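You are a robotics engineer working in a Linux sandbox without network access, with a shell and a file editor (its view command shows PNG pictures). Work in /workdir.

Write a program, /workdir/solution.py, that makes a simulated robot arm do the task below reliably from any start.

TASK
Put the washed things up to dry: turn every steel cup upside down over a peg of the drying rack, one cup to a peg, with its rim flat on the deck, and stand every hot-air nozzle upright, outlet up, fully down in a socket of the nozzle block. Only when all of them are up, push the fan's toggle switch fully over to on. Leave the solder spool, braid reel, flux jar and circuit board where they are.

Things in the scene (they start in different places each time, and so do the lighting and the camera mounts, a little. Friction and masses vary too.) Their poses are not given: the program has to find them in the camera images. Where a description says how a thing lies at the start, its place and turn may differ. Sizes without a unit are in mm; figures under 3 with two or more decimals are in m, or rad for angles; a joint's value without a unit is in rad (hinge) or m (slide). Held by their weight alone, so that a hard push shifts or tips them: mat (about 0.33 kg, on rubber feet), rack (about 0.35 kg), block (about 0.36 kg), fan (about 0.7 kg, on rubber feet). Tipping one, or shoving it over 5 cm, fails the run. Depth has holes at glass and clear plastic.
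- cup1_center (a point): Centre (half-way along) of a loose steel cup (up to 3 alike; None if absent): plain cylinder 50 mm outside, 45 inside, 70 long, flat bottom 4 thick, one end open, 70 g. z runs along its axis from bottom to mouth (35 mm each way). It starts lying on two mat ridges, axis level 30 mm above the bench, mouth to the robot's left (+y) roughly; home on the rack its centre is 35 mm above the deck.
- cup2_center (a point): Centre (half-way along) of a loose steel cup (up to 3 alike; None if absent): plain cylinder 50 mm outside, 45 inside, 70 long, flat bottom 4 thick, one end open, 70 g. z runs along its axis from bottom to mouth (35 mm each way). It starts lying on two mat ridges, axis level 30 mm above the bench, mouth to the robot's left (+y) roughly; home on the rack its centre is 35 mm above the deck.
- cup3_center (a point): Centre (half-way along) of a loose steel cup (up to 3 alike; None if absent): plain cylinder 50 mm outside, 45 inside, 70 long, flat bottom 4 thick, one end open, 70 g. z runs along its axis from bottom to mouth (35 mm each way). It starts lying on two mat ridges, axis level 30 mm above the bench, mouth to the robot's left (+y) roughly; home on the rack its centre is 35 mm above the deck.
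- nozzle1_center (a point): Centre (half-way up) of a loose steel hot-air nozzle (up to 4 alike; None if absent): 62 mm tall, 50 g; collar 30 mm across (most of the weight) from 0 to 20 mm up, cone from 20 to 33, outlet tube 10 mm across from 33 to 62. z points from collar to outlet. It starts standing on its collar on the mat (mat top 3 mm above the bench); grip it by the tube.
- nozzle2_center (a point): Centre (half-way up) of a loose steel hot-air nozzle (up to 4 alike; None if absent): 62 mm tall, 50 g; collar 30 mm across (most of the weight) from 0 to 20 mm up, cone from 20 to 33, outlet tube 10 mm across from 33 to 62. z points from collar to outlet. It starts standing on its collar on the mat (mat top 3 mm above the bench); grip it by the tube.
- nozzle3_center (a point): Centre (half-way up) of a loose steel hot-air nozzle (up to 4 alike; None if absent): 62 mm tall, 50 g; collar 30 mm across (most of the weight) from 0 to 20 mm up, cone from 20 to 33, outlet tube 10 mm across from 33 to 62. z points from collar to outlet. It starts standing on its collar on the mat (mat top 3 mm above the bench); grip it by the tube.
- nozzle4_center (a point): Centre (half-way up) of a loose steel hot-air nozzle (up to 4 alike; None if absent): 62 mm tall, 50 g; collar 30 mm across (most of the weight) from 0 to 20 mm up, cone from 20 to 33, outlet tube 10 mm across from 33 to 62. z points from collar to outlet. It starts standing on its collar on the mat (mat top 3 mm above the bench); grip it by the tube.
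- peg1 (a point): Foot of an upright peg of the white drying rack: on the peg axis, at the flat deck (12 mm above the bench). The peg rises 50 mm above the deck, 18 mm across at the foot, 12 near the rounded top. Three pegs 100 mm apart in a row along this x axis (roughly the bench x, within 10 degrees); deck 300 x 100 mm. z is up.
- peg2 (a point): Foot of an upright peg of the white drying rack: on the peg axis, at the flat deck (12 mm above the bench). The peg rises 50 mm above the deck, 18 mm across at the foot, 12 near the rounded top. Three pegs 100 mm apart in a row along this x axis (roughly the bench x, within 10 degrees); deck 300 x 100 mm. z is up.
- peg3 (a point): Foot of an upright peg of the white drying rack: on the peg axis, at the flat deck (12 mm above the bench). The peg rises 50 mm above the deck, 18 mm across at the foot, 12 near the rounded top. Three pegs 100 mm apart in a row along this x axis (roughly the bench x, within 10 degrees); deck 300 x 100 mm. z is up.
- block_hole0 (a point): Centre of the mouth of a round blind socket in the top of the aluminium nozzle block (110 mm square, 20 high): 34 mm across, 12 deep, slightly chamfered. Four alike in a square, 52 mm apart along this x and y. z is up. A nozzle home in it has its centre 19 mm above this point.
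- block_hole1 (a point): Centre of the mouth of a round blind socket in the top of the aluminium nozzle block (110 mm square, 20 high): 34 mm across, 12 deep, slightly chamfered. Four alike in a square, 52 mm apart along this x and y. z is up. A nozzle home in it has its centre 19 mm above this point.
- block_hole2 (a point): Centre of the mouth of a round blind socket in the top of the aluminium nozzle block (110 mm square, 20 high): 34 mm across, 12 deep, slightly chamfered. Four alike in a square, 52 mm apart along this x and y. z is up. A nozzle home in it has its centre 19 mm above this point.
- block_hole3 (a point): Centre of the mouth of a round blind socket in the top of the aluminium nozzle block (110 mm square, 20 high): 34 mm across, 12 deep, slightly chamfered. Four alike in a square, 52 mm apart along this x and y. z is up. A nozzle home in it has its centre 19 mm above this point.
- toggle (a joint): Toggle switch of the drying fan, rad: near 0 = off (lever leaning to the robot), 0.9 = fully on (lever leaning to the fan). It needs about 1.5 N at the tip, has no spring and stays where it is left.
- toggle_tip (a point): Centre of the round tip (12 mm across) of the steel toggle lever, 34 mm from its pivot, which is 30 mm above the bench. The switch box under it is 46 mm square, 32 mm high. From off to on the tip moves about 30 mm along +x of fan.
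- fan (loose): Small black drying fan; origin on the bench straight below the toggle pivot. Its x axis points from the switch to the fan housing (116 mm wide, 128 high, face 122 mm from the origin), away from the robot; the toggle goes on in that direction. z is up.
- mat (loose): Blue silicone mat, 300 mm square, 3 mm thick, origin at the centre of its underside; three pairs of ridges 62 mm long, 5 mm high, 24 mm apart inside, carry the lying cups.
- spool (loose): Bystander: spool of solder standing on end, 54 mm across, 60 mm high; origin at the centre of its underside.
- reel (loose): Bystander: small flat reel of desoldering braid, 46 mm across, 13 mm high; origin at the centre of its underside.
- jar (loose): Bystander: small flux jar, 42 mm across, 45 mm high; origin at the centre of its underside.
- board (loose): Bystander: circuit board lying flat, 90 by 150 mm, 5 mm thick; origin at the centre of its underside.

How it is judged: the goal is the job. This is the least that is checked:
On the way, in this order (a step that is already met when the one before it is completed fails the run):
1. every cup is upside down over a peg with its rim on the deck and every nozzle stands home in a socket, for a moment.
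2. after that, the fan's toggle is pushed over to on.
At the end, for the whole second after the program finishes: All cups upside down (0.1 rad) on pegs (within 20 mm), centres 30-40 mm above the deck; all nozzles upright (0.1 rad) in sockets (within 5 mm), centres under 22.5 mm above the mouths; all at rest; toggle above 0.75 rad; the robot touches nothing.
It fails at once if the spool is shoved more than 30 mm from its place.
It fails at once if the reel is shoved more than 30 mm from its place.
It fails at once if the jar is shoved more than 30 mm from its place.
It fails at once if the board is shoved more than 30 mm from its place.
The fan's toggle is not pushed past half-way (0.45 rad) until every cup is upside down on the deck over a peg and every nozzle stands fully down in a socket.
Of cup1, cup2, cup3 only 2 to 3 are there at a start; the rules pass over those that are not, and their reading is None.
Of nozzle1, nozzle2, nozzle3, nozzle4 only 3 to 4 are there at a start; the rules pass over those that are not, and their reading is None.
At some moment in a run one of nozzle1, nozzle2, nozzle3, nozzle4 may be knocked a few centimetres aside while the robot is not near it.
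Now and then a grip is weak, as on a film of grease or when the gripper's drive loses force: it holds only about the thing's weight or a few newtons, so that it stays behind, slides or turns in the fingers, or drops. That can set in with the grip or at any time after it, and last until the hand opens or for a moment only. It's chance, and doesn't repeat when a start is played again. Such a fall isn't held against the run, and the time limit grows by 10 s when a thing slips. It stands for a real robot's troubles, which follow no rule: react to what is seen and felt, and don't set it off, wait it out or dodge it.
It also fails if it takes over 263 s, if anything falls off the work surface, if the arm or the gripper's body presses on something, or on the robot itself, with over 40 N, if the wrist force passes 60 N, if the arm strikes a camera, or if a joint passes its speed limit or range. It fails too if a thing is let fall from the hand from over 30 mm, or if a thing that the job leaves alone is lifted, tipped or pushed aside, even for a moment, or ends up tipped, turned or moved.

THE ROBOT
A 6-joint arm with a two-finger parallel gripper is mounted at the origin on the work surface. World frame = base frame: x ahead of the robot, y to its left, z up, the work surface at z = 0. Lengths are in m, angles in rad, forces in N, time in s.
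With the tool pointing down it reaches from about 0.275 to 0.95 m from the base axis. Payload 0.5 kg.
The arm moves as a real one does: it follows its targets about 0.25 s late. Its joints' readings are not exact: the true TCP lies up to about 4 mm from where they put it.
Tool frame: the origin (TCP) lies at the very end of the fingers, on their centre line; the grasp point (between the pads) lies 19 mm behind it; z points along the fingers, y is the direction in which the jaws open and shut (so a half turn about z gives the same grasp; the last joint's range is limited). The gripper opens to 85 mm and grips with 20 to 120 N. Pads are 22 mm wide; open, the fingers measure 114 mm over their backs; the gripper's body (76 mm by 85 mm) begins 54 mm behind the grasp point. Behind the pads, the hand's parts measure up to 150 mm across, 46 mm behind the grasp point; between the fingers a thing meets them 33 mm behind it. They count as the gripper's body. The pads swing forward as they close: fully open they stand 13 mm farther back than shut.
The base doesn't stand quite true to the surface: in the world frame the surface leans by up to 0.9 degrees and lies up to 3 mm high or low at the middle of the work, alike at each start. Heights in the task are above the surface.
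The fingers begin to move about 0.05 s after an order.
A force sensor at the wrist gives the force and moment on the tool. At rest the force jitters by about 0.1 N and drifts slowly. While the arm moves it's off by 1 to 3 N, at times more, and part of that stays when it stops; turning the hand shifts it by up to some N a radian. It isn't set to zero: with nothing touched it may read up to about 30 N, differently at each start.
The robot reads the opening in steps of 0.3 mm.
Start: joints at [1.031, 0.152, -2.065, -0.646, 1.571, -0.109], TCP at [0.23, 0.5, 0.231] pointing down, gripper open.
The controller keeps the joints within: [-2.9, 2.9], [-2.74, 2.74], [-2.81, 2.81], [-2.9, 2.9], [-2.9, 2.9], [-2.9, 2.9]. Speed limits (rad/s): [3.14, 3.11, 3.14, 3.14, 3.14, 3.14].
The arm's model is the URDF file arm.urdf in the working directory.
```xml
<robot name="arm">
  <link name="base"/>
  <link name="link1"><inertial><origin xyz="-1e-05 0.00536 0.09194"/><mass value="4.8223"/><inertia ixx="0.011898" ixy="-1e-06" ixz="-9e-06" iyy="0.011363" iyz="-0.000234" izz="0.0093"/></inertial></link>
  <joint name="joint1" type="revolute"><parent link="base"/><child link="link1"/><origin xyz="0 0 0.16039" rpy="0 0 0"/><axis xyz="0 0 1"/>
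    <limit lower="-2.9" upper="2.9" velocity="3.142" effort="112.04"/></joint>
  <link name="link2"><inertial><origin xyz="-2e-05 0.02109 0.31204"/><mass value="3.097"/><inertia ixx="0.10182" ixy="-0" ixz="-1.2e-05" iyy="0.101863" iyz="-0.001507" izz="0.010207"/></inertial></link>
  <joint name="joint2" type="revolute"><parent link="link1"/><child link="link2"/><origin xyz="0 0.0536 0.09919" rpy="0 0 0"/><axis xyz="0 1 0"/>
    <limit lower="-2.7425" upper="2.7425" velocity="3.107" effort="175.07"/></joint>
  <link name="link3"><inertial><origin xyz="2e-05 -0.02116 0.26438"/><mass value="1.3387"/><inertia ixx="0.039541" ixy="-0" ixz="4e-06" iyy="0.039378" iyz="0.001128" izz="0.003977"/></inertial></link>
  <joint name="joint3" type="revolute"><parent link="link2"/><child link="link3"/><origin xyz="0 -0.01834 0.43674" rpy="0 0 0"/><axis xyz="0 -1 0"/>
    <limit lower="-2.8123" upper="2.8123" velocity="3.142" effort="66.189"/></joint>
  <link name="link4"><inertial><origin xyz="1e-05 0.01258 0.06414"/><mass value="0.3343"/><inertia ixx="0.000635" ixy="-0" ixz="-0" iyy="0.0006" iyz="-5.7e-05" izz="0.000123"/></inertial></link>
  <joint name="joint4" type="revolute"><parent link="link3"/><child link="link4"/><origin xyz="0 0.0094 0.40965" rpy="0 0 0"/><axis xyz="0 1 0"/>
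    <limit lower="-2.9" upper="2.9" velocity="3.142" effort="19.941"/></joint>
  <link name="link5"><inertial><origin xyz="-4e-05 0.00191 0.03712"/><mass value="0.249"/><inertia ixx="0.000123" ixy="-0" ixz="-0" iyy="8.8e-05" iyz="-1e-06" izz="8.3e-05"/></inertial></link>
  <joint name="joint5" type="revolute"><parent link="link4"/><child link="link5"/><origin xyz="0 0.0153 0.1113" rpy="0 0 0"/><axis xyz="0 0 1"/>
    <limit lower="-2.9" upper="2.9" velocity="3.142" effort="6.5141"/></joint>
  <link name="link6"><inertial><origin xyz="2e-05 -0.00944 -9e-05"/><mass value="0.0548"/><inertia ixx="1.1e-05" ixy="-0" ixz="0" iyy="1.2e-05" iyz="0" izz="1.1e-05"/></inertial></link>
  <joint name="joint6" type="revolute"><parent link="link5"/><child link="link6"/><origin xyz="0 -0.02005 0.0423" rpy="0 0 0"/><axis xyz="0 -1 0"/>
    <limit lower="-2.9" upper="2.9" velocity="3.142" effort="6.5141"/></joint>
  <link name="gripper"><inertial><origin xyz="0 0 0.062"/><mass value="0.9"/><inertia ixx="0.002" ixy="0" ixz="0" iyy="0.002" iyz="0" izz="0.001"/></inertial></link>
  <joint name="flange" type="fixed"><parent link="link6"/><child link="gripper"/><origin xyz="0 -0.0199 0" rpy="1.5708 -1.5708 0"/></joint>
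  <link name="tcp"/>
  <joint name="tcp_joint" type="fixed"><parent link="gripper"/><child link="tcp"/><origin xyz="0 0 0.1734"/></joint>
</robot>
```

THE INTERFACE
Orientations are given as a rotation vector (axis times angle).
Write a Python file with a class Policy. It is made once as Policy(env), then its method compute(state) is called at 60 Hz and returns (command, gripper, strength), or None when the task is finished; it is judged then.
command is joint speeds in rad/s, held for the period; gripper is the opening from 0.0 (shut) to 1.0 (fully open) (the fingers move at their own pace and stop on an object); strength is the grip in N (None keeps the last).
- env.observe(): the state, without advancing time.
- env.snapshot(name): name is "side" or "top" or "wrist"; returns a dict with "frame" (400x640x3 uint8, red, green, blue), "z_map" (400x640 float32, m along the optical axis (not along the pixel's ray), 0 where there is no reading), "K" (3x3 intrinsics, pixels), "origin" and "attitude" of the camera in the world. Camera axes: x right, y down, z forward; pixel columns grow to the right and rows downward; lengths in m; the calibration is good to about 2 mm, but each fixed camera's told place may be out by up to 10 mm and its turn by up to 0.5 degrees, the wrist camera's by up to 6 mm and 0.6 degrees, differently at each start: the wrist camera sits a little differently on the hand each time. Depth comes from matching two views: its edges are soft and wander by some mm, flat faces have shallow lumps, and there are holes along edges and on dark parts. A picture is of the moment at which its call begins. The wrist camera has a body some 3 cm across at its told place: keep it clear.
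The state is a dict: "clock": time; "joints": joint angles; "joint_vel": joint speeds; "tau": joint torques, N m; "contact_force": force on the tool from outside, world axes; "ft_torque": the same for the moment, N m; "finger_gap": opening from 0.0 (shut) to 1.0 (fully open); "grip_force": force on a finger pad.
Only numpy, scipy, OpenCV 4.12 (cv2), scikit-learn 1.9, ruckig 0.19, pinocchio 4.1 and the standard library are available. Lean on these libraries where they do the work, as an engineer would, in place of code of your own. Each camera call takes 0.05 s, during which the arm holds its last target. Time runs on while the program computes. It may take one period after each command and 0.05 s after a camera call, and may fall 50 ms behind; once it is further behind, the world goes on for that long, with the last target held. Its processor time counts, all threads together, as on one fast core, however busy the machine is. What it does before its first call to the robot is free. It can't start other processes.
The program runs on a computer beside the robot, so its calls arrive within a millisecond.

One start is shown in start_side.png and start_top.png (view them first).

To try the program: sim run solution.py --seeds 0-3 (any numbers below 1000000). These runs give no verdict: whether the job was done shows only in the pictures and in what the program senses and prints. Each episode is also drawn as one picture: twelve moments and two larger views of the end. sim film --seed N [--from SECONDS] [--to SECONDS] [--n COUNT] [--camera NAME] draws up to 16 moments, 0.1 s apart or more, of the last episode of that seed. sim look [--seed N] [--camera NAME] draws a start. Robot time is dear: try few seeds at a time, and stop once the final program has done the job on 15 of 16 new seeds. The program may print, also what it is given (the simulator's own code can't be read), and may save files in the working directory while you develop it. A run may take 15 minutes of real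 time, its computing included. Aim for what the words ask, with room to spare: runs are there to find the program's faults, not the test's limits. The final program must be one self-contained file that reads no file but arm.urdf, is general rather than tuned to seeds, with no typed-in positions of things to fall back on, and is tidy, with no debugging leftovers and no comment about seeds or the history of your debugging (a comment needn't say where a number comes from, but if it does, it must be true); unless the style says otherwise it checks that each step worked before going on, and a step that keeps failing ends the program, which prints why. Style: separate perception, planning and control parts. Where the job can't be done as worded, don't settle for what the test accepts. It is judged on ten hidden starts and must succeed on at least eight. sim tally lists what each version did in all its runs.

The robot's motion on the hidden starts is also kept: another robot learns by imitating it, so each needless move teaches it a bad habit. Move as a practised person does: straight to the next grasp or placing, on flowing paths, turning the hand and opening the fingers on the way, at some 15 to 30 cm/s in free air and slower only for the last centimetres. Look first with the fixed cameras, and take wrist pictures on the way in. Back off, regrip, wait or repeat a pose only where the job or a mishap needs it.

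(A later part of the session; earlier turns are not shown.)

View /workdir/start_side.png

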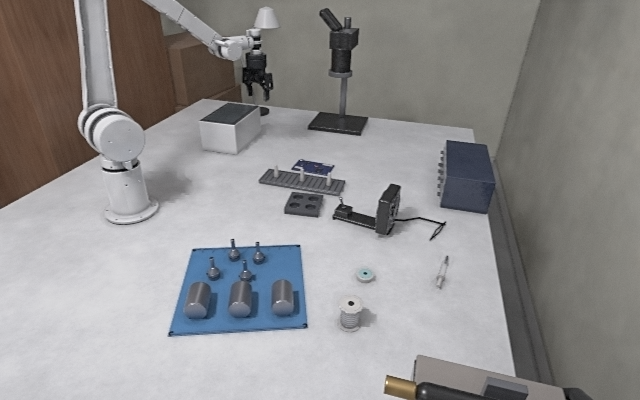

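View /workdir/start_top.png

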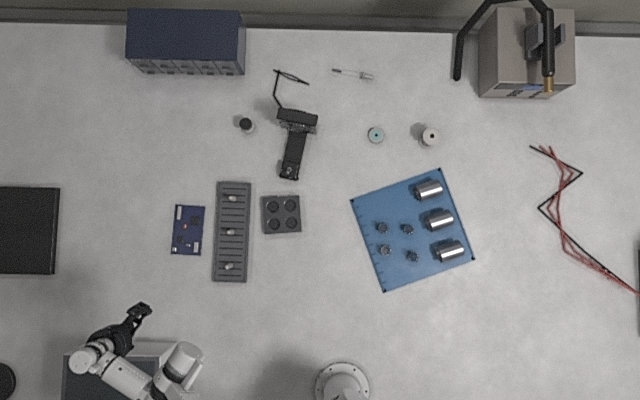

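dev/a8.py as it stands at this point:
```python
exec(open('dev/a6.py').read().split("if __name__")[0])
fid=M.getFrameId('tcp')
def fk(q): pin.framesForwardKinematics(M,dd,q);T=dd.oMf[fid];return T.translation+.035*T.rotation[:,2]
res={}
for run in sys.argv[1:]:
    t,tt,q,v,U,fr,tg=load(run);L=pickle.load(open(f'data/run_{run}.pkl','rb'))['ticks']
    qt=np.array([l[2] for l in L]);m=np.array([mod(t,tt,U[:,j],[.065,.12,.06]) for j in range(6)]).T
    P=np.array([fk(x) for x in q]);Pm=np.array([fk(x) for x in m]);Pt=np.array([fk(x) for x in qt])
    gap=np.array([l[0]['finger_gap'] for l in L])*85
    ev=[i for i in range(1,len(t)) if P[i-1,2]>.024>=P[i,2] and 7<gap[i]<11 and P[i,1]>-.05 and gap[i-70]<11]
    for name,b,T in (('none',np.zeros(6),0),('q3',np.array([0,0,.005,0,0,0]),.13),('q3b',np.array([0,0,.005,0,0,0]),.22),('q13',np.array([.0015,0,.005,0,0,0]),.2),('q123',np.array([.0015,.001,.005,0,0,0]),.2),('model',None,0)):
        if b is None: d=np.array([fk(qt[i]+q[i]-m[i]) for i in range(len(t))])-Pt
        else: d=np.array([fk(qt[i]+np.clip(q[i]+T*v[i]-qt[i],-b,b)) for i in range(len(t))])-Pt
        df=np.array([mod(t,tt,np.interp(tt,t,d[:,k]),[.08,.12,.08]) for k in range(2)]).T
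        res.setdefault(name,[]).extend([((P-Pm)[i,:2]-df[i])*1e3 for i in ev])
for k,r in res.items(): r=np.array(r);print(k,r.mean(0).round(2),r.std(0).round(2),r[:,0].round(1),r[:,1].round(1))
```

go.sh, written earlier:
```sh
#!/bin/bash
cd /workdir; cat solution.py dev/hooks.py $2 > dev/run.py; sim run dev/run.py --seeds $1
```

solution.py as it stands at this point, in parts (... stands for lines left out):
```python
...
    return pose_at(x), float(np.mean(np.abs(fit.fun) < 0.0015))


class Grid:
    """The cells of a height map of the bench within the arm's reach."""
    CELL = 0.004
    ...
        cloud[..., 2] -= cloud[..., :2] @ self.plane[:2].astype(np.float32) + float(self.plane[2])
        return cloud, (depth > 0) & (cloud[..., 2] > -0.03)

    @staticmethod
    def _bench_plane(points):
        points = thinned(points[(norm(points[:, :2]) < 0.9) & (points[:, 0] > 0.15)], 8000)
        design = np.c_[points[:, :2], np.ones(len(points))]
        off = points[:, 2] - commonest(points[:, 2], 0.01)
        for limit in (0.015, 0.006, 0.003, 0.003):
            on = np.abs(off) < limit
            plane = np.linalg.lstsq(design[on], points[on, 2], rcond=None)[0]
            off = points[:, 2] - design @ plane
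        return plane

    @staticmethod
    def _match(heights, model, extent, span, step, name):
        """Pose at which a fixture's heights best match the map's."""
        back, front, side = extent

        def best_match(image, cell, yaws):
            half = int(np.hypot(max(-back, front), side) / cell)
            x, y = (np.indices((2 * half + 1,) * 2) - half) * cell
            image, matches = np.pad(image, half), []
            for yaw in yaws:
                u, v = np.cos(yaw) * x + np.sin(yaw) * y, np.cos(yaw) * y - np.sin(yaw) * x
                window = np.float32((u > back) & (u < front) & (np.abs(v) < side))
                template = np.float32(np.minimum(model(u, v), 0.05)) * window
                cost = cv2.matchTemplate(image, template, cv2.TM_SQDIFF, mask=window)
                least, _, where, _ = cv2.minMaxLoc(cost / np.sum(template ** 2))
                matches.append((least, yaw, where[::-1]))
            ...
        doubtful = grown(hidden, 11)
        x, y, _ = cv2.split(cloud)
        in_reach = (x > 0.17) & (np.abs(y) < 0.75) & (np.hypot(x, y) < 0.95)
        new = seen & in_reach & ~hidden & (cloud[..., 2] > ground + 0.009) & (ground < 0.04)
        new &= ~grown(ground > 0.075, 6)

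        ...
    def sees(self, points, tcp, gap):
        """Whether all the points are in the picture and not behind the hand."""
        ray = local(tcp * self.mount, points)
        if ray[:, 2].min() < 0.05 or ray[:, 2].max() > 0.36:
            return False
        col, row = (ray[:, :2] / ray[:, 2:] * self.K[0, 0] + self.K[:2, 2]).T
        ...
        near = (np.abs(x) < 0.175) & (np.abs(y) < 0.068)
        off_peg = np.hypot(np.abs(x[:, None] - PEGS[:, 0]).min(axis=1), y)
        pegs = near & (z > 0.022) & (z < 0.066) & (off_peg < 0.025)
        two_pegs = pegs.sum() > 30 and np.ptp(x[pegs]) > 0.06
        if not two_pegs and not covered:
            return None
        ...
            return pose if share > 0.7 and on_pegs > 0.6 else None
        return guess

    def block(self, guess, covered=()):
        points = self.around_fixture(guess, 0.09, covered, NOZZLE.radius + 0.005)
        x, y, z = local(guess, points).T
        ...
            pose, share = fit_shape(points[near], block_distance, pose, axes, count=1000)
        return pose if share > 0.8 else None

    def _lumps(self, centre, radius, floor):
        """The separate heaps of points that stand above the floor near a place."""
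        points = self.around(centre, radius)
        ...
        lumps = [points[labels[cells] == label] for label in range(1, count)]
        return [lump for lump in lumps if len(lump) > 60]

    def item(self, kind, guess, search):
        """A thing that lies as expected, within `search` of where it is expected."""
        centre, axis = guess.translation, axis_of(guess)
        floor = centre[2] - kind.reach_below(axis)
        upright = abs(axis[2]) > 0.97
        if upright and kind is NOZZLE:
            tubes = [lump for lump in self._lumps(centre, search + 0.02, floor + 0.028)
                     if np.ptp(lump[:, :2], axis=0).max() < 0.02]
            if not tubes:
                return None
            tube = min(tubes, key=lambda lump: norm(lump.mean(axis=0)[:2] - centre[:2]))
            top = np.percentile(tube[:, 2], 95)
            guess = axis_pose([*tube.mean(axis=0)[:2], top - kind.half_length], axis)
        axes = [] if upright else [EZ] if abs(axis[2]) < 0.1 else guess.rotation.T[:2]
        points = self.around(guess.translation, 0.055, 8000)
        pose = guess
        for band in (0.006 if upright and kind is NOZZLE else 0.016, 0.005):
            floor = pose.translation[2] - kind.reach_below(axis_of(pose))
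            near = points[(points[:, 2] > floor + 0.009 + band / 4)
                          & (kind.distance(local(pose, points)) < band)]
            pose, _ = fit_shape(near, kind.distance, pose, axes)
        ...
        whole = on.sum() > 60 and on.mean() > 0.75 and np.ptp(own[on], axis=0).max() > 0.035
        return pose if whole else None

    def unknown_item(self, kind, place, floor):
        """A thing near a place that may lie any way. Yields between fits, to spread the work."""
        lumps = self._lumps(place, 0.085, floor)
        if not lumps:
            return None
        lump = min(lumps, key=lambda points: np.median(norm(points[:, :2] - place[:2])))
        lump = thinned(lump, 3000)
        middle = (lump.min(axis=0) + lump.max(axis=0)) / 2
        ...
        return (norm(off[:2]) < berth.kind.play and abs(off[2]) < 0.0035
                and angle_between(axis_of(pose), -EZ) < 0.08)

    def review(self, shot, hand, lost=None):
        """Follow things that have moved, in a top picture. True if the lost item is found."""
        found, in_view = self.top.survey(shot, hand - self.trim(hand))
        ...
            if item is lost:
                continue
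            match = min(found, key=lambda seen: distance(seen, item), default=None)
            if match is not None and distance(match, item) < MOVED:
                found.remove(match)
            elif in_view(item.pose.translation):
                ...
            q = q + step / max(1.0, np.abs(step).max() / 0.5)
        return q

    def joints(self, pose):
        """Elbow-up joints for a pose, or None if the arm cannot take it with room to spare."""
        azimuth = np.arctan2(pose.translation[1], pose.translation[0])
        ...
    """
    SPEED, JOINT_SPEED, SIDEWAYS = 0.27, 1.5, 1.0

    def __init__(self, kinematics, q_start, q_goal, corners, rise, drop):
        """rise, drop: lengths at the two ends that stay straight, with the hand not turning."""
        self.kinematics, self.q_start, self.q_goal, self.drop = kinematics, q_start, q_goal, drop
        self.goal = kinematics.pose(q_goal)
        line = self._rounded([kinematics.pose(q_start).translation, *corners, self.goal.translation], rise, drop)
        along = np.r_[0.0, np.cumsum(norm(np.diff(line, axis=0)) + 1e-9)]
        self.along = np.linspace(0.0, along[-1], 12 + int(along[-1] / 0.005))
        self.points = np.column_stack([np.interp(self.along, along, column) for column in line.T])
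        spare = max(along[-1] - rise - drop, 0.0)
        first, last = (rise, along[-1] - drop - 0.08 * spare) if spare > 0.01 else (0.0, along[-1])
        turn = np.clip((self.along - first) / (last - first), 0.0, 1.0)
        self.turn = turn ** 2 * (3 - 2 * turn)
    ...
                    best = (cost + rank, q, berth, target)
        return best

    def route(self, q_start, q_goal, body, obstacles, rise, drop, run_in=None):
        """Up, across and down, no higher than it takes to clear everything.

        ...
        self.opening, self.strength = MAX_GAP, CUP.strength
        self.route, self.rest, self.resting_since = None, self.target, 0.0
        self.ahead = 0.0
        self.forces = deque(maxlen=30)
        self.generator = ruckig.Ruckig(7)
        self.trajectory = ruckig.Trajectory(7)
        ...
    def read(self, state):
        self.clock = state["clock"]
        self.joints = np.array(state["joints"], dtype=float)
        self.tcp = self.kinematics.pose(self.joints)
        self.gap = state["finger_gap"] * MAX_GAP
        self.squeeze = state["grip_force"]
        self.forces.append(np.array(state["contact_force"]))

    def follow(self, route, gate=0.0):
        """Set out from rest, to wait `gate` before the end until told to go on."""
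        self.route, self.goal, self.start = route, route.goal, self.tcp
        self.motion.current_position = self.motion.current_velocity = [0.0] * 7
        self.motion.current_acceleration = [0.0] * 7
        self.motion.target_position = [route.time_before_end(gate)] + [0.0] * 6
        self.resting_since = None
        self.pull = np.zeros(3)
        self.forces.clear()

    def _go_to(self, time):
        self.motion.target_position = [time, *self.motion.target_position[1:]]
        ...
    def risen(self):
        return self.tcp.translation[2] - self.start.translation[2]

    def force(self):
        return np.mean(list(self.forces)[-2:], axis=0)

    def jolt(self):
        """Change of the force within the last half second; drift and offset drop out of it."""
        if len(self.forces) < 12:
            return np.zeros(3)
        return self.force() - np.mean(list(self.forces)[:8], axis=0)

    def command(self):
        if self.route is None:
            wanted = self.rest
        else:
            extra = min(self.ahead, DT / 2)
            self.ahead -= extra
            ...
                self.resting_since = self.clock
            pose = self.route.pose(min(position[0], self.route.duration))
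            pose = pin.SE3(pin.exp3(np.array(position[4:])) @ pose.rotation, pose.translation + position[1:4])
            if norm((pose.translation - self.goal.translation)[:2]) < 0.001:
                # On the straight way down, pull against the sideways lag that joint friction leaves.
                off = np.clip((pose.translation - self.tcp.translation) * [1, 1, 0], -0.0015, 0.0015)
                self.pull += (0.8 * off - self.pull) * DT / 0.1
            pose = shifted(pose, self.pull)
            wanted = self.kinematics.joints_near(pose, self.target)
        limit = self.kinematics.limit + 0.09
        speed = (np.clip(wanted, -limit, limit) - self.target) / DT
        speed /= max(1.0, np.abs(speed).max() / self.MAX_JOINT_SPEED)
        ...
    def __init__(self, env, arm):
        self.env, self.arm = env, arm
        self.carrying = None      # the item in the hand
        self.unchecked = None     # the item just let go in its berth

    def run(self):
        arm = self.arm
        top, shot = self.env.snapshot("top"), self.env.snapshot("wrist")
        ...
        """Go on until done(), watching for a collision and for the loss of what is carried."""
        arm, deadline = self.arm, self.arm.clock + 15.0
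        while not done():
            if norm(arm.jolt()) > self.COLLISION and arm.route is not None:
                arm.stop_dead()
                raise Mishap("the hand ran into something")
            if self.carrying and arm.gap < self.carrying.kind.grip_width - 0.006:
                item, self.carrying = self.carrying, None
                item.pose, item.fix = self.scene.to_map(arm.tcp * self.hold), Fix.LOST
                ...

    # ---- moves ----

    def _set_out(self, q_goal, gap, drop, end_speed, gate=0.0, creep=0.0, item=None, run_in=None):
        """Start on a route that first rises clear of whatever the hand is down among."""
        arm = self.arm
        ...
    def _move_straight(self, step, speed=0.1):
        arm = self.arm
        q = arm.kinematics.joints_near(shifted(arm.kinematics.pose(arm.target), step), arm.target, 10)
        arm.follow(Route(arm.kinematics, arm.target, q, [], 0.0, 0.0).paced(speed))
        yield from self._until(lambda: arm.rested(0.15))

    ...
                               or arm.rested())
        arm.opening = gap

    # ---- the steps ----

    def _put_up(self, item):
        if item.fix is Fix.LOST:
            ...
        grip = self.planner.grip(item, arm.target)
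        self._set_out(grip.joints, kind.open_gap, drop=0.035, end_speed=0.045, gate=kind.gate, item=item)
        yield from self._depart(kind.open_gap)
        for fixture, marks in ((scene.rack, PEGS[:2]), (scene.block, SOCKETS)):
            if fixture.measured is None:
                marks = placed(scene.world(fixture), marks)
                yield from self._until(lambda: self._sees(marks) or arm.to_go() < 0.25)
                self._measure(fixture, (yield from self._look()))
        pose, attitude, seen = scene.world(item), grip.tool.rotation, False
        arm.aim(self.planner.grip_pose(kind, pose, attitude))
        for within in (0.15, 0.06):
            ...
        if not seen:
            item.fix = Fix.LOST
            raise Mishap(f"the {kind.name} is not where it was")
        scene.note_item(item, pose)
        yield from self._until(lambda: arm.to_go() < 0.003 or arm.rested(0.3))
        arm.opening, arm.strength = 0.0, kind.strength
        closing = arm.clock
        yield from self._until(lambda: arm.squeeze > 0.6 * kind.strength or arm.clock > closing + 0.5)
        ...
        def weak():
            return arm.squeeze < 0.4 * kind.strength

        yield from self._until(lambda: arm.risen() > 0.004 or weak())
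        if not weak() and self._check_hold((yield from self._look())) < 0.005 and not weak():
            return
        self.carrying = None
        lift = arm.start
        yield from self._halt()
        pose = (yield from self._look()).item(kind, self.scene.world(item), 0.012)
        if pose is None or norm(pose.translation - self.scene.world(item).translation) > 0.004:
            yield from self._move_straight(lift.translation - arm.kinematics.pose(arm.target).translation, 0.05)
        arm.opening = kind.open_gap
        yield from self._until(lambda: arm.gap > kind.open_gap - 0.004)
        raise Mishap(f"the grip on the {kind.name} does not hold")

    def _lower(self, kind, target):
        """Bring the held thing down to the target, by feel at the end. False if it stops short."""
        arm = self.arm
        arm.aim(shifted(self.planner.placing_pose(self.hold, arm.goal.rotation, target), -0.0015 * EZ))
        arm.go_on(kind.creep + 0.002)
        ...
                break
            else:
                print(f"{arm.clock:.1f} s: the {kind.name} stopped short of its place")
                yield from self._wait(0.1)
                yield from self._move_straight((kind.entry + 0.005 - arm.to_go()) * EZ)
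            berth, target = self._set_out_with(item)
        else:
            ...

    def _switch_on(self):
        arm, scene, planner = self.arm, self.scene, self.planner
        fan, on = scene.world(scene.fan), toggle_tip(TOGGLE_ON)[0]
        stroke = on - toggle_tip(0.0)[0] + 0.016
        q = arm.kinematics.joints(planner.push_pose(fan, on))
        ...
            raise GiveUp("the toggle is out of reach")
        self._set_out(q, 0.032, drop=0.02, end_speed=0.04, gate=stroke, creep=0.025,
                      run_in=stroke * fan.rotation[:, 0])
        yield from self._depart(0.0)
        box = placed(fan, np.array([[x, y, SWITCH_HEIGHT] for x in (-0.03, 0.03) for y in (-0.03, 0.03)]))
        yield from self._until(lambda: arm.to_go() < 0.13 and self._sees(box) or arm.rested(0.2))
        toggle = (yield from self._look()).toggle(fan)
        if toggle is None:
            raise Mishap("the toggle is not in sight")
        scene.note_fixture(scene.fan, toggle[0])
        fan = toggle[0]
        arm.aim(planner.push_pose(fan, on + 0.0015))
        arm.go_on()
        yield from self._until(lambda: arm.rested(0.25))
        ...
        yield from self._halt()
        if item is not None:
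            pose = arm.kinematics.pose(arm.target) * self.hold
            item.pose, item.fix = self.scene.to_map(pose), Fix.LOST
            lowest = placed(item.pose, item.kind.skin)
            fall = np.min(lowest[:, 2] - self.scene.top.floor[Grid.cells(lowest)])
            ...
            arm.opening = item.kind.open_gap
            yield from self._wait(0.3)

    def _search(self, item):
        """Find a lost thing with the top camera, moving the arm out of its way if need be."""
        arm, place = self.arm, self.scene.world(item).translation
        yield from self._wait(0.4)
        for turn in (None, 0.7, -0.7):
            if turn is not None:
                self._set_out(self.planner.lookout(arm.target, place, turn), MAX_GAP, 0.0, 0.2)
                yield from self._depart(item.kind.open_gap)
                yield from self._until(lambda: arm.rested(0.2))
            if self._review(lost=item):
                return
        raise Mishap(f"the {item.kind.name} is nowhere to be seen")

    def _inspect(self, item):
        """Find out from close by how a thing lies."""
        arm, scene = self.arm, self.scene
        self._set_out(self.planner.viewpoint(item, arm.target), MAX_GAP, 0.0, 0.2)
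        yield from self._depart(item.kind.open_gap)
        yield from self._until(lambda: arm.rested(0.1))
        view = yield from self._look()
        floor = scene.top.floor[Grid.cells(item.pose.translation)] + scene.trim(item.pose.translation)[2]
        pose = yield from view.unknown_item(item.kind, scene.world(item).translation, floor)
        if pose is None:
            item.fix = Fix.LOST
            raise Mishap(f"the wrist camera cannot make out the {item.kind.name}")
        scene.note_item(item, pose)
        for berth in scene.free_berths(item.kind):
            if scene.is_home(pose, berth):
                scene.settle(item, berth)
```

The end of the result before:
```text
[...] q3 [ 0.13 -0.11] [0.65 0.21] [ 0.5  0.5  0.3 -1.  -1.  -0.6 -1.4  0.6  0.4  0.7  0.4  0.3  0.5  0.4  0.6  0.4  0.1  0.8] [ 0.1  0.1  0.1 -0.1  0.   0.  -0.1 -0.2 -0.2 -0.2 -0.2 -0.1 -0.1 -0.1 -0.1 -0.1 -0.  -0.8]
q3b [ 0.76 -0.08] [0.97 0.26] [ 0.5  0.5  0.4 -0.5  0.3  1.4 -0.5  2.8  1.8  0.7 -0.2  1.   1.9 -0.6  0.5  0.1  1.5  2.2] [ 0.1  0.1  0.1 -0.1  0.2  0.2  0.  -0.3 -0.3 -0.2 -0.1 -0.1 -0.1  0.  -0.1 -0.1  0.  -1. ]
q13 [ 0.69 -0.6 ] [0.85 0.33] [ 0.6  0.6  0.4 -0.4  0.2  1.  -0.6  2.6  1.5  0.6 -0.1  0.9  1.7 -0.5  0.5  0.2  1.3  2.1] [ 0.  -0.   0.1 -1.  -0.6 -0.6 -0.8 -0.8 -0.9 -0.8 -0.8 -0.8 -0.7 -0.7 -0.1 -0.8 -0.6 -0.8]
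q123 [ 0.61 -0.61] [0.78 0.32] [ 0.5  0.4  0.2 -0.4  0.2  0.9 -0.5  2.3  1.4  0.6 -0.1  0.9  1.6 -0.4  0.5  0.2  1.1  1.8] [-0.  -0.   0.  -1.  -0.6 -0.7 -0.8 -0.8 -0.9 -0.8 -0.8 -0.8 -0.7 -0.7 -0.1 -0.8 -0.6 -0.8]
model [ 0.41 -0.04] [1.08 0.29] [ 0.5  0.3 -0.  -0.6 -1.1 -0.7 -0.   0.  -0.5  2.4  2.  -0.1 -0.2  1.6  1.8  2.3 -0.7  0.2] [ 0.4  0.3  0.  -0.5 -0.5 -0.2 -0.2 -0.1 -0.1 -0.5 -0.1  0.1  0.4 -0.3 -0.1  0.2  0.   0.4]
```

```bash
cd /workdir; sed -i "s/for name,b,T in .*/for name,b,T in [(f'{b} {T}',np.array([0,0,b,0,0,0]),T) for b in (.003,.004,.006) for T in (.08,.11,.14)]:/" dev/a8.py; python dev/a8.py 4912_896 4956_804 5154_611 5125_718 4831_650 | cut -c1-130; cat > dev/t6.py <<'E'
exec(open('dev/t4.py').read())
import pickle,glob
for f in sorted(glob.glob('data/run_*.pkl')):
    run=f[9:-4];L=pickle.load(open(f,'rb'));top=TopCamera(shot(run,0)[2]);w=setup(run);print(run)
    for nm,marks in (('peg0',placed(top.rack,PEGS[:1])),('peg1',placed(top.rack,PEGS[1:2])),('peg2',placed(top.rack,PEGS[2:])),('block',placed(top.block,SOCKETS))):
        print(nm,''.join('#' if w.sees(marks,K.pose(st['joints']),st['finger_gap']*.085) else '.' for st,_,_ in L['ticks'][:240:3]))
    for i in range(1,L['shots']):
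        n,st,s=shot(run,i)
        if n=='top':
            fo,iv=top.survey(s,placed(K.pose(st['joints']),hand_points(.085)))
            pegs=placed(top.rack,PEGS);socks=placed(top.block,SOCKETS);known=np.vstack([pegs,socks,[j.pose.translation for j in top.items]])
            print('  ',i,[(x.kind.name[0],int(norm(known[:,:2]-x.pose.translation[:2]).min()*1e3),int(axis_of(x.pose)[2])) for x in fo])
E
sed -i 's/ray\[:, 2\].max() > 0.36/ray[:, 2].max() > 0.45/' solution.py; python dev/t6.py
```

```text
0.003 0.08 [ 0.32 -0.1 ] [0.59 0.21] [ 0.5  0.5  0.3  0.  -0.2 -0.4 -0.6 -0.  -0.   1.5  0.8  0.1  0.   0.8  1.7  0.6 -0.2  0.2] [
0.003 0.11 [ 0.39 -0.1 ] [0.54 0.22] [ 0.5  0.5  0.3 -0.  -0.2 -0.3 -0.6  0.4  0.3  1.5  0.6  0.3  0.3  0.6  1.7  0.5  0.   0.6] [
0.003 0.14 [ 0.52 -0.1 ] [0.53 0.23] [ 0.5  0.5  0.3 -0.  -0.1  0.  -0.5  1.1  0.6  1.5  0.5  0.4  0.6  0.3  1.6  0.4  0.3  1.2] [
0.004 0.08 [ 0.08 -0.1 ] [0.65 0.19] [ 0.5  0.5  0.3 -0.5 -0.8 -0.9 -1.1 -0.2 -0.2  1.1  0.6  0.1 -0.1  0.8  1.2  0.6 -0.4  0. ] [
0.004 0.11 [ 0.19 -0.1 ] [0.59 0.2 ] [ 0.5  0.5  0.3 -0.5 -0.7 -0.7 -1.1  0.3  0.2  1.1  0.5  0.2  0.2  0.6  1.1  0.5 -0.1  0.5] [
0.004 0.14 [ 0.34 -0.1 ] [0.57 0.22] [ 0.5  0.5  0.3 -0.5 -0.5 -0.2 -1.   1.   0.6  1.1  0.3  0.4  0.6  0.3  1.1  0.3  0.3  1.1] [
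0.006 0.08 [-0.27 -0.12] [0.91 0.19] [ 0.5  0.5  0.3 -1.5 -1.7 -1.6 -2.1 -0.6 -0.4  0.6  0.7 -0.  -0.2  0.9  0.3  0.6 -0.6 -0.2] [
0.006 0.11 [-0.12 -0.11] [0.81 0.19] [ 0.5  0.5  0.3 -1.5 -1.5 -1.2 -2.  -0.   0.   0.6  0.5  0.2  0.2  0.6  0.2  0.5 -0.2  0.3] [
0.006 0.14 [ 0.08 -0.11] [0.76 0.21] [ 0.5  0.5  0.3 -1.5 -1.2 -0.6 -1.7  0.7  0.4  0.5  0.3  0.4  0.6  0.3  0.2  0.4  0.2  1. ] [
4831_650
peg0 ##########################......................................................
peg1 ######################..........................................................
peg2 ................................................................................
block .........................................##################.....................
   6 [('c', 0, 0), ('n', 2, -1), ('n', 2, -1), ('n', 2, -1)]
   11 [('n', 4, -1), ('n', 3, -1), ('n', 5, -1)]
   17 [('c', 8, -1), ('c', 16, -1), ('n', 57, -1), ('n', 3, -1)]
   25 [('c', 8, -1), ('c', 9, -1), ('n', 4, -1)]
   32 [('c', 6, -1), ('c', 11, -1)]
   37 [('c', 8, -1), ('c', 10, -1)]
4912_896
peg0 ###############################.................................................
peg1 ##########################......................................................
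peg2 .............#########..........................................................
block .................................#######################........................
   6 [('c', 0, 0), ('n', 2, -1), ('n', 1, -1), ('n', 3, -1)]
   11 [('c', 3, -1), ('n', 1, -1), ('n', 1, -1), ('n', 3, -1)]
   17 [('c', 2, -1), ('n', 1, -1), ('n', 3, -1)]
   22 [('c', 1, -1), ('c', 3, -1), ('n', 0, -1)]
   27 [('c', 4, -1), ('c', 3, -1)]
   31 [('c', 3, -1), ('c', 2, -1)]
4956_804
peg0 ............#####################...............................................
peg1 ############################....................................................
peg2 ................................................................................
block ................................................................................
   6 [('c', 3, 0), ('c', 1, 0), ('n', 0, -1), ('n', 2, -1), ('n', 0, -1), ('n', 2, -1)]
   12 [('c', 2, 0), ('n', 1, -1), ('n', 23, -1), ('n', 23, -1), ('n', 3, -1)]
   19 [('n', 2, -1), ('n', 22, -1), ('n', 20, -1), ('n', 20, -1), ('n', 2, -1)]
   24 [('c', 8, -1), ('c', 1, -1), ('n', 1, -1), ('n', 19, -1), ('n', 3, -1)]
   30 [('c', 2, -1), ('c', 1, -1), ('n', 0, -1), ('n', 0, -1)]
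   37 [('c', 5, -1), ('c', 6, -1), ('c', 2, -1), ('n', 1, -1)]
   45 [('c', 4, -1), ('c', 6, -1), ('c', 4, -1)]
   50 [('c', 1, 0), ('c', 6, -1), ('c', 0, -1), ('n', 4, -1), ('n', 3, -1)]
5125_718
peg0 ..................#######################.......................................
peg1 ..............###################.###...........................................
peg2 ................................................................................
block ...................................................##########...................
   6 [('c', 1, 0), ('n', 0, -1), ('n', 0, -1), ('n', 1, -1)]
   11 [('n', 1, -1), ('n', 1, -1), ('n', 2, -1)]
   17 [('c', 0, -1), ('c', 0, -1), ('n', 0, -1), ('n', 1, -1)]
   23 [('c', 1, -1), ('c', 2, -1), ('n', 2, -1)]
   31 [('c', 4, -1), ('c', 3, -1)]
   32 [('c', 1, -1), ('c', 1, -1), ('n', 2, -1), ('n', 1, -1), ('n', 2, -1)]
   38 [('c', 2, -1), ('c', 1, -1), ('n', 1, -1), ('n', 2, -1)]
5154_611
peg0 ...............#########################........................................
peg1 ................................................................................
peg2 ................................................................................
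block ......................................................##########................
   7 [('c', 1, 0), ('c', 1, 0), ('n', 1, -1), ('n', 1, -1), ('n', 1, -1), ('n', 1, -1)]
   12 [('c', 1, 0), ('n', 5, -1), ('n', 0, -1), ('n', 2, -1), ('n', 2, -1)]
   17 [('n', 3, -1), ('n', 42, -1), ('n', 3, -1), ('n', 2, -1)]
   22 [('c', 1, -1), ('c', 3, -1), ('c', 3, -1), ('n', 43, -1), ('n', 2, -1), ('n', 4, -1)]
   29 [('c', 3, -1), ('c', 5, -1), ('c', 4, -1), ('n', 1, -1), ('n', 3, -1)]
   36 [('c', 1, -1), ('c', 8, -1), ('c', 9, -1), ('n', 2, -1)]
   37 [('c', 1, -1), ('c', 1, -1), ('c', 3, -1), ('n', 1, -1), ('n', 2, -1), ('n', 1, -1), ('n', 2, -1)]
   42 [('c', 1, -1), ('c', 5, -1), ('c', 4, -1)]
   46 [('c', 0, -1), ('n', 20, -1), ('n', 22, -1), ('n', 22, -1)]
```

```bash
cd /workdir; python - <<'E'
exec(open('dev/ed.py').read())
# ---- perception
sub(S,'(ground < 0.04)','(ground < 0.075)')
between(S,'        two_pegs = pegs.sum() > 30','    def block(self','''        if pegs.sum() < 40:
            return guess if covered else None
        axes = np.eye(3) if np.ptp(x[pegs]) > 0.06 else []
        pegs = thinned(points[pegs], 300)
        deck = thinned(points[near & (z < 0.016)], 400)
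        pose, share = fit_shape(np.vstack([pegs, deck]), rack_distance, guess, axes, count=700)
        return pose if share > 0.7 and np.mean(rack_distance(local(pose, pegs)) < 0.002) > 0.6 else None

''')
between(S,'    def _lumps(self','    def item(self','')
sub(S,'class Grid:','''def lumps_of(points):
    """The groups into which points fall when seen from above."""
    if len(points) < 60:
        return []
    cells = ((points[:, :2] - points[:, :2].min(axis=0)) / 0.002).astype(int)
    taken = np.zeros(cells.max(axis=0) + 1, np.uint8)
    taken[tuple(cells.T)] = 1
    count, labels = cv2.connectedComponents(cv2.dilate(taken, disc(1)))
    lumps = [points[labels[tuple(cells.T)] == label] for label in range(1, count)]
    return [lump for lump in lumps if len(lump) >= 60]


class Grid:''')
between(S,'            tubes = [lump for lump','            if not tubes','''            points = self.around(centre, search + 0.01, 60000)
            tubes = [lump for lump in lumps_of(points[np.abs(points[:, 2] - floor - 0.065) < 0.025])
                     if np.ptp(lump[:, :2], axis=0).max() < 0.02]
''')
sub(S,'(points[:, 2] > floor + 0.009 + band / 4)','(points[:, 2] > floor + SOCKET_DEPTH + 0.003)')
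sub(S,'self.around(guess.translation, 0.055, 8000)','self.around(guess.translation, 0.03 if upright and kind is NOZZLE else 0.055, 8000)')
between(S,'    def unknown_item(self','        lump = min(lumps','''    @staticmethod
    def unknown_item(kind, points, place):
        """A thing among points that may lie any way. Yields between fits, to spread the work."""
        lumps = lumps_of(points)
        if not lumps:
            return None
''')
sub(S,'lump = min(lumps, key=lambda points: np.median(norm(points[:, :2] - place[:2])))','''lump = max(lumps, key=lambda lump: len(lump) / (0.02 + norm(lump.mean(axis=0)[:2] - place[:2])))''')
sub(S,'''    def review(self, shot''','''    def unexplained(self, points, item):
        """Those of some points in the world that belong to nothing known, unless to the item."""
        others = [placed(other.pose, other.kind.skin) for other in self.items
                  if other is not item and other.fix is Fix.KNOWN]
        heights = np.maximum(self.top.ground, Grid.heights(np.vstack(others + [np.zeros((1, 3))])))
        on_map = points - self.trim(points.mean(axis=0))
        under = cv2.dilate(heights, disc(2))[Grid.cells(on_map)]
        return points[(on_map[:, 2] > np.maximum(under + 0.006, 0.012)) & (on_map[:, 2] < 0.12)]

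    def review(self, shot''')
sub(S,'distance(match, item) < MOVED:','distance(match, item) < (item.kind.radius + 0.01 if item.home else MOVED):')
# ---- planning
between(S,'    def __init__(self, kinematics, q_start, q_goal, corners','        self.goal =','''    def __init__(self, kinematics, q_start, q_goal, corners=(), rise=0.0, drop=0.0, steady=0.0):
        """rise, drop: lengths that stay straight at the ends; steady: last length without turning."""
        self.kinematics, self.q_start, self.q_goal = kinematics, q_start, q_goal
''')
sub(S,'''        spare = max(along[-1] - rise - drop, 0.0)
        first, last = (rise, along[-1] - drop - 0.08 * spare)''','''        spare = along[-1] - rise - steady
        first, last = (rise, rise + 0.92 * spare)''')
between(S,'    def route(self, q_start','    @staticmethod\n    def _past_base','''    def route(self, q_start, q_goal, body, obstacles, rise, drop, run_in=()):
        """Up, across and down, no higher than it takes for the body's points to clear everything.

        run_in: points to pass on the way to the goal; the hand comes down at the first of them.
        """
        start, goal = (self.kinematics.pose(q).translation for q in (q_start, q_goal))
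        tail = np.array([*run_in, goal])
        end, steady = tail[0], drop + norm(np.diff(tail, axis=0)).sum()
        across = norm((end - start)[:2])
        if across < 0.012 and not run_in and np.abs(q_goal - q_start).max() < 0.3:
            return Route(self.kinematics, q_start, q_goal)
        bend = min(0.035, 0.3 * across + 0.002)
        for height in np.arange(min(start[2] + rise, end[2] + drop) + bend, 0.32, 0.01):
            over_end = np.r_[end[:2], max(height, end[2] + drop + bend)]
            over_start = np.r_[start[:2], max(height, start[2] + rise + bend * (rise > 0))]
            corners = [over_start, over_end] if over_start[2] > start[2] else [over_end]
            route = Route(self.kinematics, q_start, q_goal, [*self._past_base(start, corners), *run_in],
                          rise, 0.0 if run_in else drop, steady)
            if all(obstacles.headroom(points) > 0.014 for points in route.sweep(body, rise + bend, steady + bend)):
                return route
        raise Mishap("no clear way over the bench")

''')
between(S,'    @staticmethod\n    def push_pose','# =====','''    @staticmethod
    def push(fan):
        """The shut fingers' last pose at the toggle, and the points by which they reach it.

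        They scoop upwards, since the ball rises at first: pressed level or from above,
        it would stick to the pads and the whole fan would slide.
        """
        off, on = toggle_tip(0.0), toggle_tip(TOGGLE_ON)
        way = np.array([off + [-0.018, 0.0, -0.014], off + [-0.005, 0.0, -0.014],
                        off + [0.013, 0.0, -0.003], on + [0.0015, 0.0, -0.004]])
        *run_in, end = placed(fan, way - (BALL_RADIUS + PAD_HALF_WIDTH) * EX)
        return pin.SE3(fan.rotation @ tool_attitude(0.0), end), run_in


''')
sub(S,'''    def joints(self, pose):''','''    def wrist_offset(self, q, elbow_error):
        """Turn of joints 4 and 5 that undoes the level shift by which an elbow error moves the load."""
        jacobian = pin.computeFrameJacobian(self.model, self.data, q, self.tcp, pin.LOCAL_WORLD_ALIGNED)
        level = (jacobian[:3] - pin.skew(0.035 * axis_of(self.pose(q))) @ jacobian[3:])[:2]
        return np.linalg.lstsq(level[:, 3:5], -level[:, 2] * elbow_error, rcond=0.2)[0]

    def joints(self, pose):''')
# ---- control
between(S,'            if norm((pose.translation - self.goal.translation)[:2]) < 0.001:','        limit = self.kinematics.limit + 0.09','''            wanted = self.kinematics.joints_near(pose, self.target).copy()
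            if norm((pose.translation - self.goal.translation)[:2]) < 0.02:
                # On the way down the elbow hardly moves, and sticks short of its target.
                stuck = np.clip(self.joints[2] + 0.12 * self.speeds[2] - wanted[2], -0.004, 0.004)
                self.wrist += (self.kinematics.wrist_offset(wanted, stuck) - self.wrist) / 3
            wanted[3:5] += self.wrist
''')
sub(S,'        self.pull = np.zeros(3)\n        self.forces.clear()\n','        self.wrist = np.zeros(2)\n')
sub(S,'        self.tcp = self.kinematics.pose(self.joints)\n','        self.speeds = np.array(state["joint_vel"])\n        self.tcp = self.kinematics.pose(self.joints)\n')
sub(S,'deque(maxlen=30)','deque(maxlen=180)')
between(S,'    def force(self):','    def command(self):','''    def jolt(self):
        """Change of the force within the last half second; drift and offset drop out of it."""
        recent = np.array(self.forces)[-30:]
        return recent[-2:].mean(axis=0) - recent[:8].mean(axis=0)

    def struck(self, limit):
        """Whether the force has just jumped, other than back to its usual reading."""
        return norm(self.jolt()) > limit and norm(self.forces[-1] - np.median(self.forces, axis=0)) > limit

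''')
sub(S,'if norm(arm.jolt()) > self.COLLISION and arm.route is not None:','if arm.route is not None and arm.clock > arm.start_time + 0.4 and arm.struck(self.COLLISION):')
sub(S,'        self.route, self.goal, self.start = route, route.goal, self.tcp\n','        self.route, self.goal, self.start, self.start_time = route, route.goal, self.tcp, self.clock\n')
sub(S,'Route(arm.kinematics, arm.target, q, [], 0.0, 0.0)','Route(arm.kinematics, arm.target, q)')
sub(S,'item=None, run_in=None):','item=None, run_in=()):')
between(S,'        for fixture, marks in (','        pose, attitude, seen','''        yield from self._look_in_passing()
''')
sub(S,'''    # ---- the steps ----
''','''    def _look_in_passing(self):
        """Measure the rack and the block, if they come into view and have not been measured."""
        arm, scene = self.arm, self.scene
        peg = PEGS[0] + [[-0.02, -0.02, 0.0], [0.02, 0.02, 0.0], [0.0, 0.0, PEG_HEIGHT]]
        for fixture, marks in ((scene.rack, peg), (scene.block, SOCKETS)):
            if fixture.measured is None:
                marks = placed(scene.world(fixture), marks)
                yield from self._until(lambda: self._sees(marks) or arm.to_go() < 0.25)
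                if self._sees(marks):
                    self._measure(fixture, (yield from self._look()))

    # ---- the steps ----
''')
between(S,'        yield from self._until(lambda: arm.risen() > 0.004 or weak())','    def _lower','''        yield from self._until(lambda: arm.risen() > 0.004 or weak())
        if not weak() and self._check_hold((yield from self._look())) < 0.005 and not weak():
            return
        self.carrying, grip = None, arm.start
        arm.stop_dead()
        if arm.risen() > 0.004:
            yield from self._wait(0.3)
            pose = self.scene.world(item)
            found = (yield from self._look()).item(kind, pose, 0.012)
            if arm.gap > kind.grip_width - 0.004 and (found is None or norm(found.translation - pose.translation) > 0.004):
                yield from self._move_straight(grip.translation - arm.kinematics.pose(arm.target).translation, 0.05)
        arm.opening = kind.open_gap
        yield from self._wait(0.4)
        raise Mishap(f"the grip on the {kind.name} does not hold")

''')
sub(S,'''                yield from self._wait(0.1)
                yield from self._move_straight((kind.entry + 0.005 - arm.to_go()) * EZ)''','''                yield from self._move_straight(0.014 * EZ)''')
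between(S,'        fan, on = scene.world(scene.fan)','        yield from self._depart(0.0)','''        fan = scene.world(scene.fan)
        end, run_in = planner.push(fan)
        q = arm.kinematics.joints(end)
        if q is None:
            raise GiveUp("the toggle is out of reach")
        self._set_out(q, NOZZLE.open_gap, drop=0.02, end_speed=0.04, gate=0.055, creep=0.035, run_in=run_in)
''')
sub(S,'arm.aim(planner.push_pose(fan, on + 0.0015))','arm.aim(planner.push(fan)[0])')
sub(S,'arm.to_go() < 0.13 and self._sees(box)','arm.to_go() < 0.15 and self._sees(box)')
sub(S,'item.pose, item.fix = self.scene.to_map(pose), Fix.LOST','item.pose, item.fix = self.scene.to_map(pose), Fix.SIGHTED')
between(S,'    def _search(self, item):','    def _inspect','''    def _search(self, item):
        """Find a lost thing with the top camera. The arm may hide it, so it is looked for
        under the hand next, and only after that is the arm moved aside."""
        arm, place = self.arm, self.scene.world(item).translation
        yield from self._wait(0.4)
        if self._review(lost=item):
            return
        if self.searched is not item:
            self.searched, item.fix = item, Fix.SIGHTED
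            item.pose = axis_pose([*item.pose.translation[:2], item.kind.half_length], -EZ)
            return
        for turn in (0.7, -0.7):
            self._set_out(self.planner.lookout(arm.target, place, turn), MAX_GAP, 0.0, 0.2)
            yield from self._depart(item.kind.open_gap)
            yield from self._until(lambda: arm.rested(0.2))
            if self._review(lost=item):
                return
        raise Mishap(f"the {item.kind.name} is nowhere to be seen")

''')
sub(S,'''        self.unchecked = None     # the item just let go in its berth
''','''        self.unchecked = None     # the item just let go in its berth
        self.searched = None      # the lost item that has been looked for under the hand
''')
between(S,'        floor = scene.top.floor[Grid.cells(item.pose','        if pose is None:\n            item.fix = Fix.LOST','''        place = scene.world(item).translation
        points = scene.unexplained(view.around(place, 0.10, 40000), item)
        pose = yield from view.unknown_item(item.kind, points, place)
''')
sub(S,'''        scene.note_item(item, pose)
        for berth in''','''        scene.note_item(item, pose)
        self.searched = None
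        for berth in''')
sub(S,'''            if self.carrying and arm.gap <''','''            if self.carrying and arm.squeeze < 0.4 * self.carrying.kind.strength:
                arm.strength = 2 * self.carrying.kind.strength
            if self.carrying and arm.gap <''')
E
cat > dev/rep.py <<'E'
import sys,re,glob,os,pickle,numpy as np
fs=sorted(glob.glob('data/run_*.txt'),key=os.path.getmtime)[-int(sys.argv[1]):]
num=lambda s:np.array([float(x) for x in s.split()])
for f in fs:
    T=open(f).read().splitlines();print(f);out=[]
    for a,b in zip(T,T[1:]):
        if 'is_home' in b and ' item ' in a:
            m=re.findall(r'\[([^\]]*)\]',a);out.append(a.split()[3][0]+str((num(m[2])-num(m[0])).round(1)))
    print('  home:',*out)
    print('  toggle:',*[l.split('->')[1].replace('ax [0. 0. 1.]','')[:32] for l in T if ' toggle (' in l])
    for l in T:
        if l.endswith('None') and not re.search('note_item|stop_dead| rack ',l): print('  ',l[:100])
    L=pickle.load(open(f[:-3]+'pkl','rb'))['ticks'];held=False;ev=[]
    for st,r,_ in L:
        if r[1]>0 or st['finger_gap']<.03: held=False
        elif st['grip_force']>20: held=True
        elif held and st['grip_force']<10: held=False;ev.append(round(st['clock'],1))
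    print('  weak at',ev)
E
dev/go.sh 10-13 | grep -v drawn; python dev/rep.py 4
```

```text
seed 10: ran (51.88 s, 0.51 s of it while the program computed)
  peaks (forces smoothed over 0.04 s; joint_speed as a share of its limit): {'wrist_N': 6.98, 'joint_speed': 0.39}
  printed:
    19.8 s: the grip on the cup does not hold
    20.8 s: the grip on the cup does not hold
    Everything is up and the fan is on.
    /workdir/data/run_5154_611.pkl at 50.1
seed 11: ran (42.34 s, 0.44 s of it while the program computed)
  peaks (forces smoothed over 0.04 s; joint_speed as a share of its limit): {'wrist_N': 6.36, 'joint_speed': 0.38}
  printed:
    Everything is up and the fan is on.
    /workdir/data/run_4831_650.pkl at 40.7
seed 12: ran (56.58 s, 0.49 s of it while the program computed)
  peaks (forces smoothed over 0.04 s; joint_speed as a share of its limit): {'wrist_N': 8.97, 'joint_speed': 0.46}
  printed:
    Everything is up and the fan is on.
    /workdir/data/run_4956_804.pkl at 54.8
seed 13: ran (38.13 s, 0.42 s of it while the program computed)
  peaks (forces smoothed over 0.04 s; joint_speed as a share of its limit): {'wrist_N': 10.88, 'joint_speed': 0.39}
  printed:
    Everything is up and the fan is on.
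    /workdir/data/run_5125_718.pkl at 36.5
4 run
data/run_5125_718.txt
  home: c[-0.2  0.2 -0.3] c[ 1.   1.4 -0.4] n[ 0.2 -0.9 -0.8] n[ 0.5 -1.  -0.6] n[ 0.8  0.2 -0.6]
  toggle:  [707.4  -9.5  -1.5]  0.02593139  [709.7 -12.1  -1.5]  0.86767424
  weak at []
data/run_4831_650.txt
  home: c[ 3.  -0.2  0.4] c[ 0.7  1.2 -0.1] n[ 0.3 -0.7 -0.5] n[-0.1 -1.1 -0.6] n[-0.2 -0.2 -0.6]
  toggle:  [615.4 109.   -1.8]  0.13447509  [616.7 108.4  -0.6]  0.88952675
  weak at []
data/run_4956_804.txt
  home: c[-0.1 -0.5  0. ] c[ 0.8  0.4 -0.4] c[ 0.8  0.8 -0.3] n[ 0.3  0.8 -0.9] n[ 0.8  0.2 -0.9] n[-0.5  0.  -0.8] n[-0.4  1.2 -0.6]
  toggle:  [713.7  72.4  -1.9]  0.12413548  [714.9  71.8  -1.5]  0.89155501
  weak at []
data/run_5154_611.txt
  home: c[0.1 1.  0.1] c[-0.7  0.8 -0.1] c[ 0.5  0.2 -0.3] n[ 0.2  0.2 -0.5] n[ 0.  -0.6 -0.7] n[ 0.1  0.6 -0.8] n[ 0.8  0.2 -0.7]
  toggle:  [702.8  69.1  -2.1]  0.04009711  [703.9  65.6  -2.2]  0.83034128
  weak at []
```

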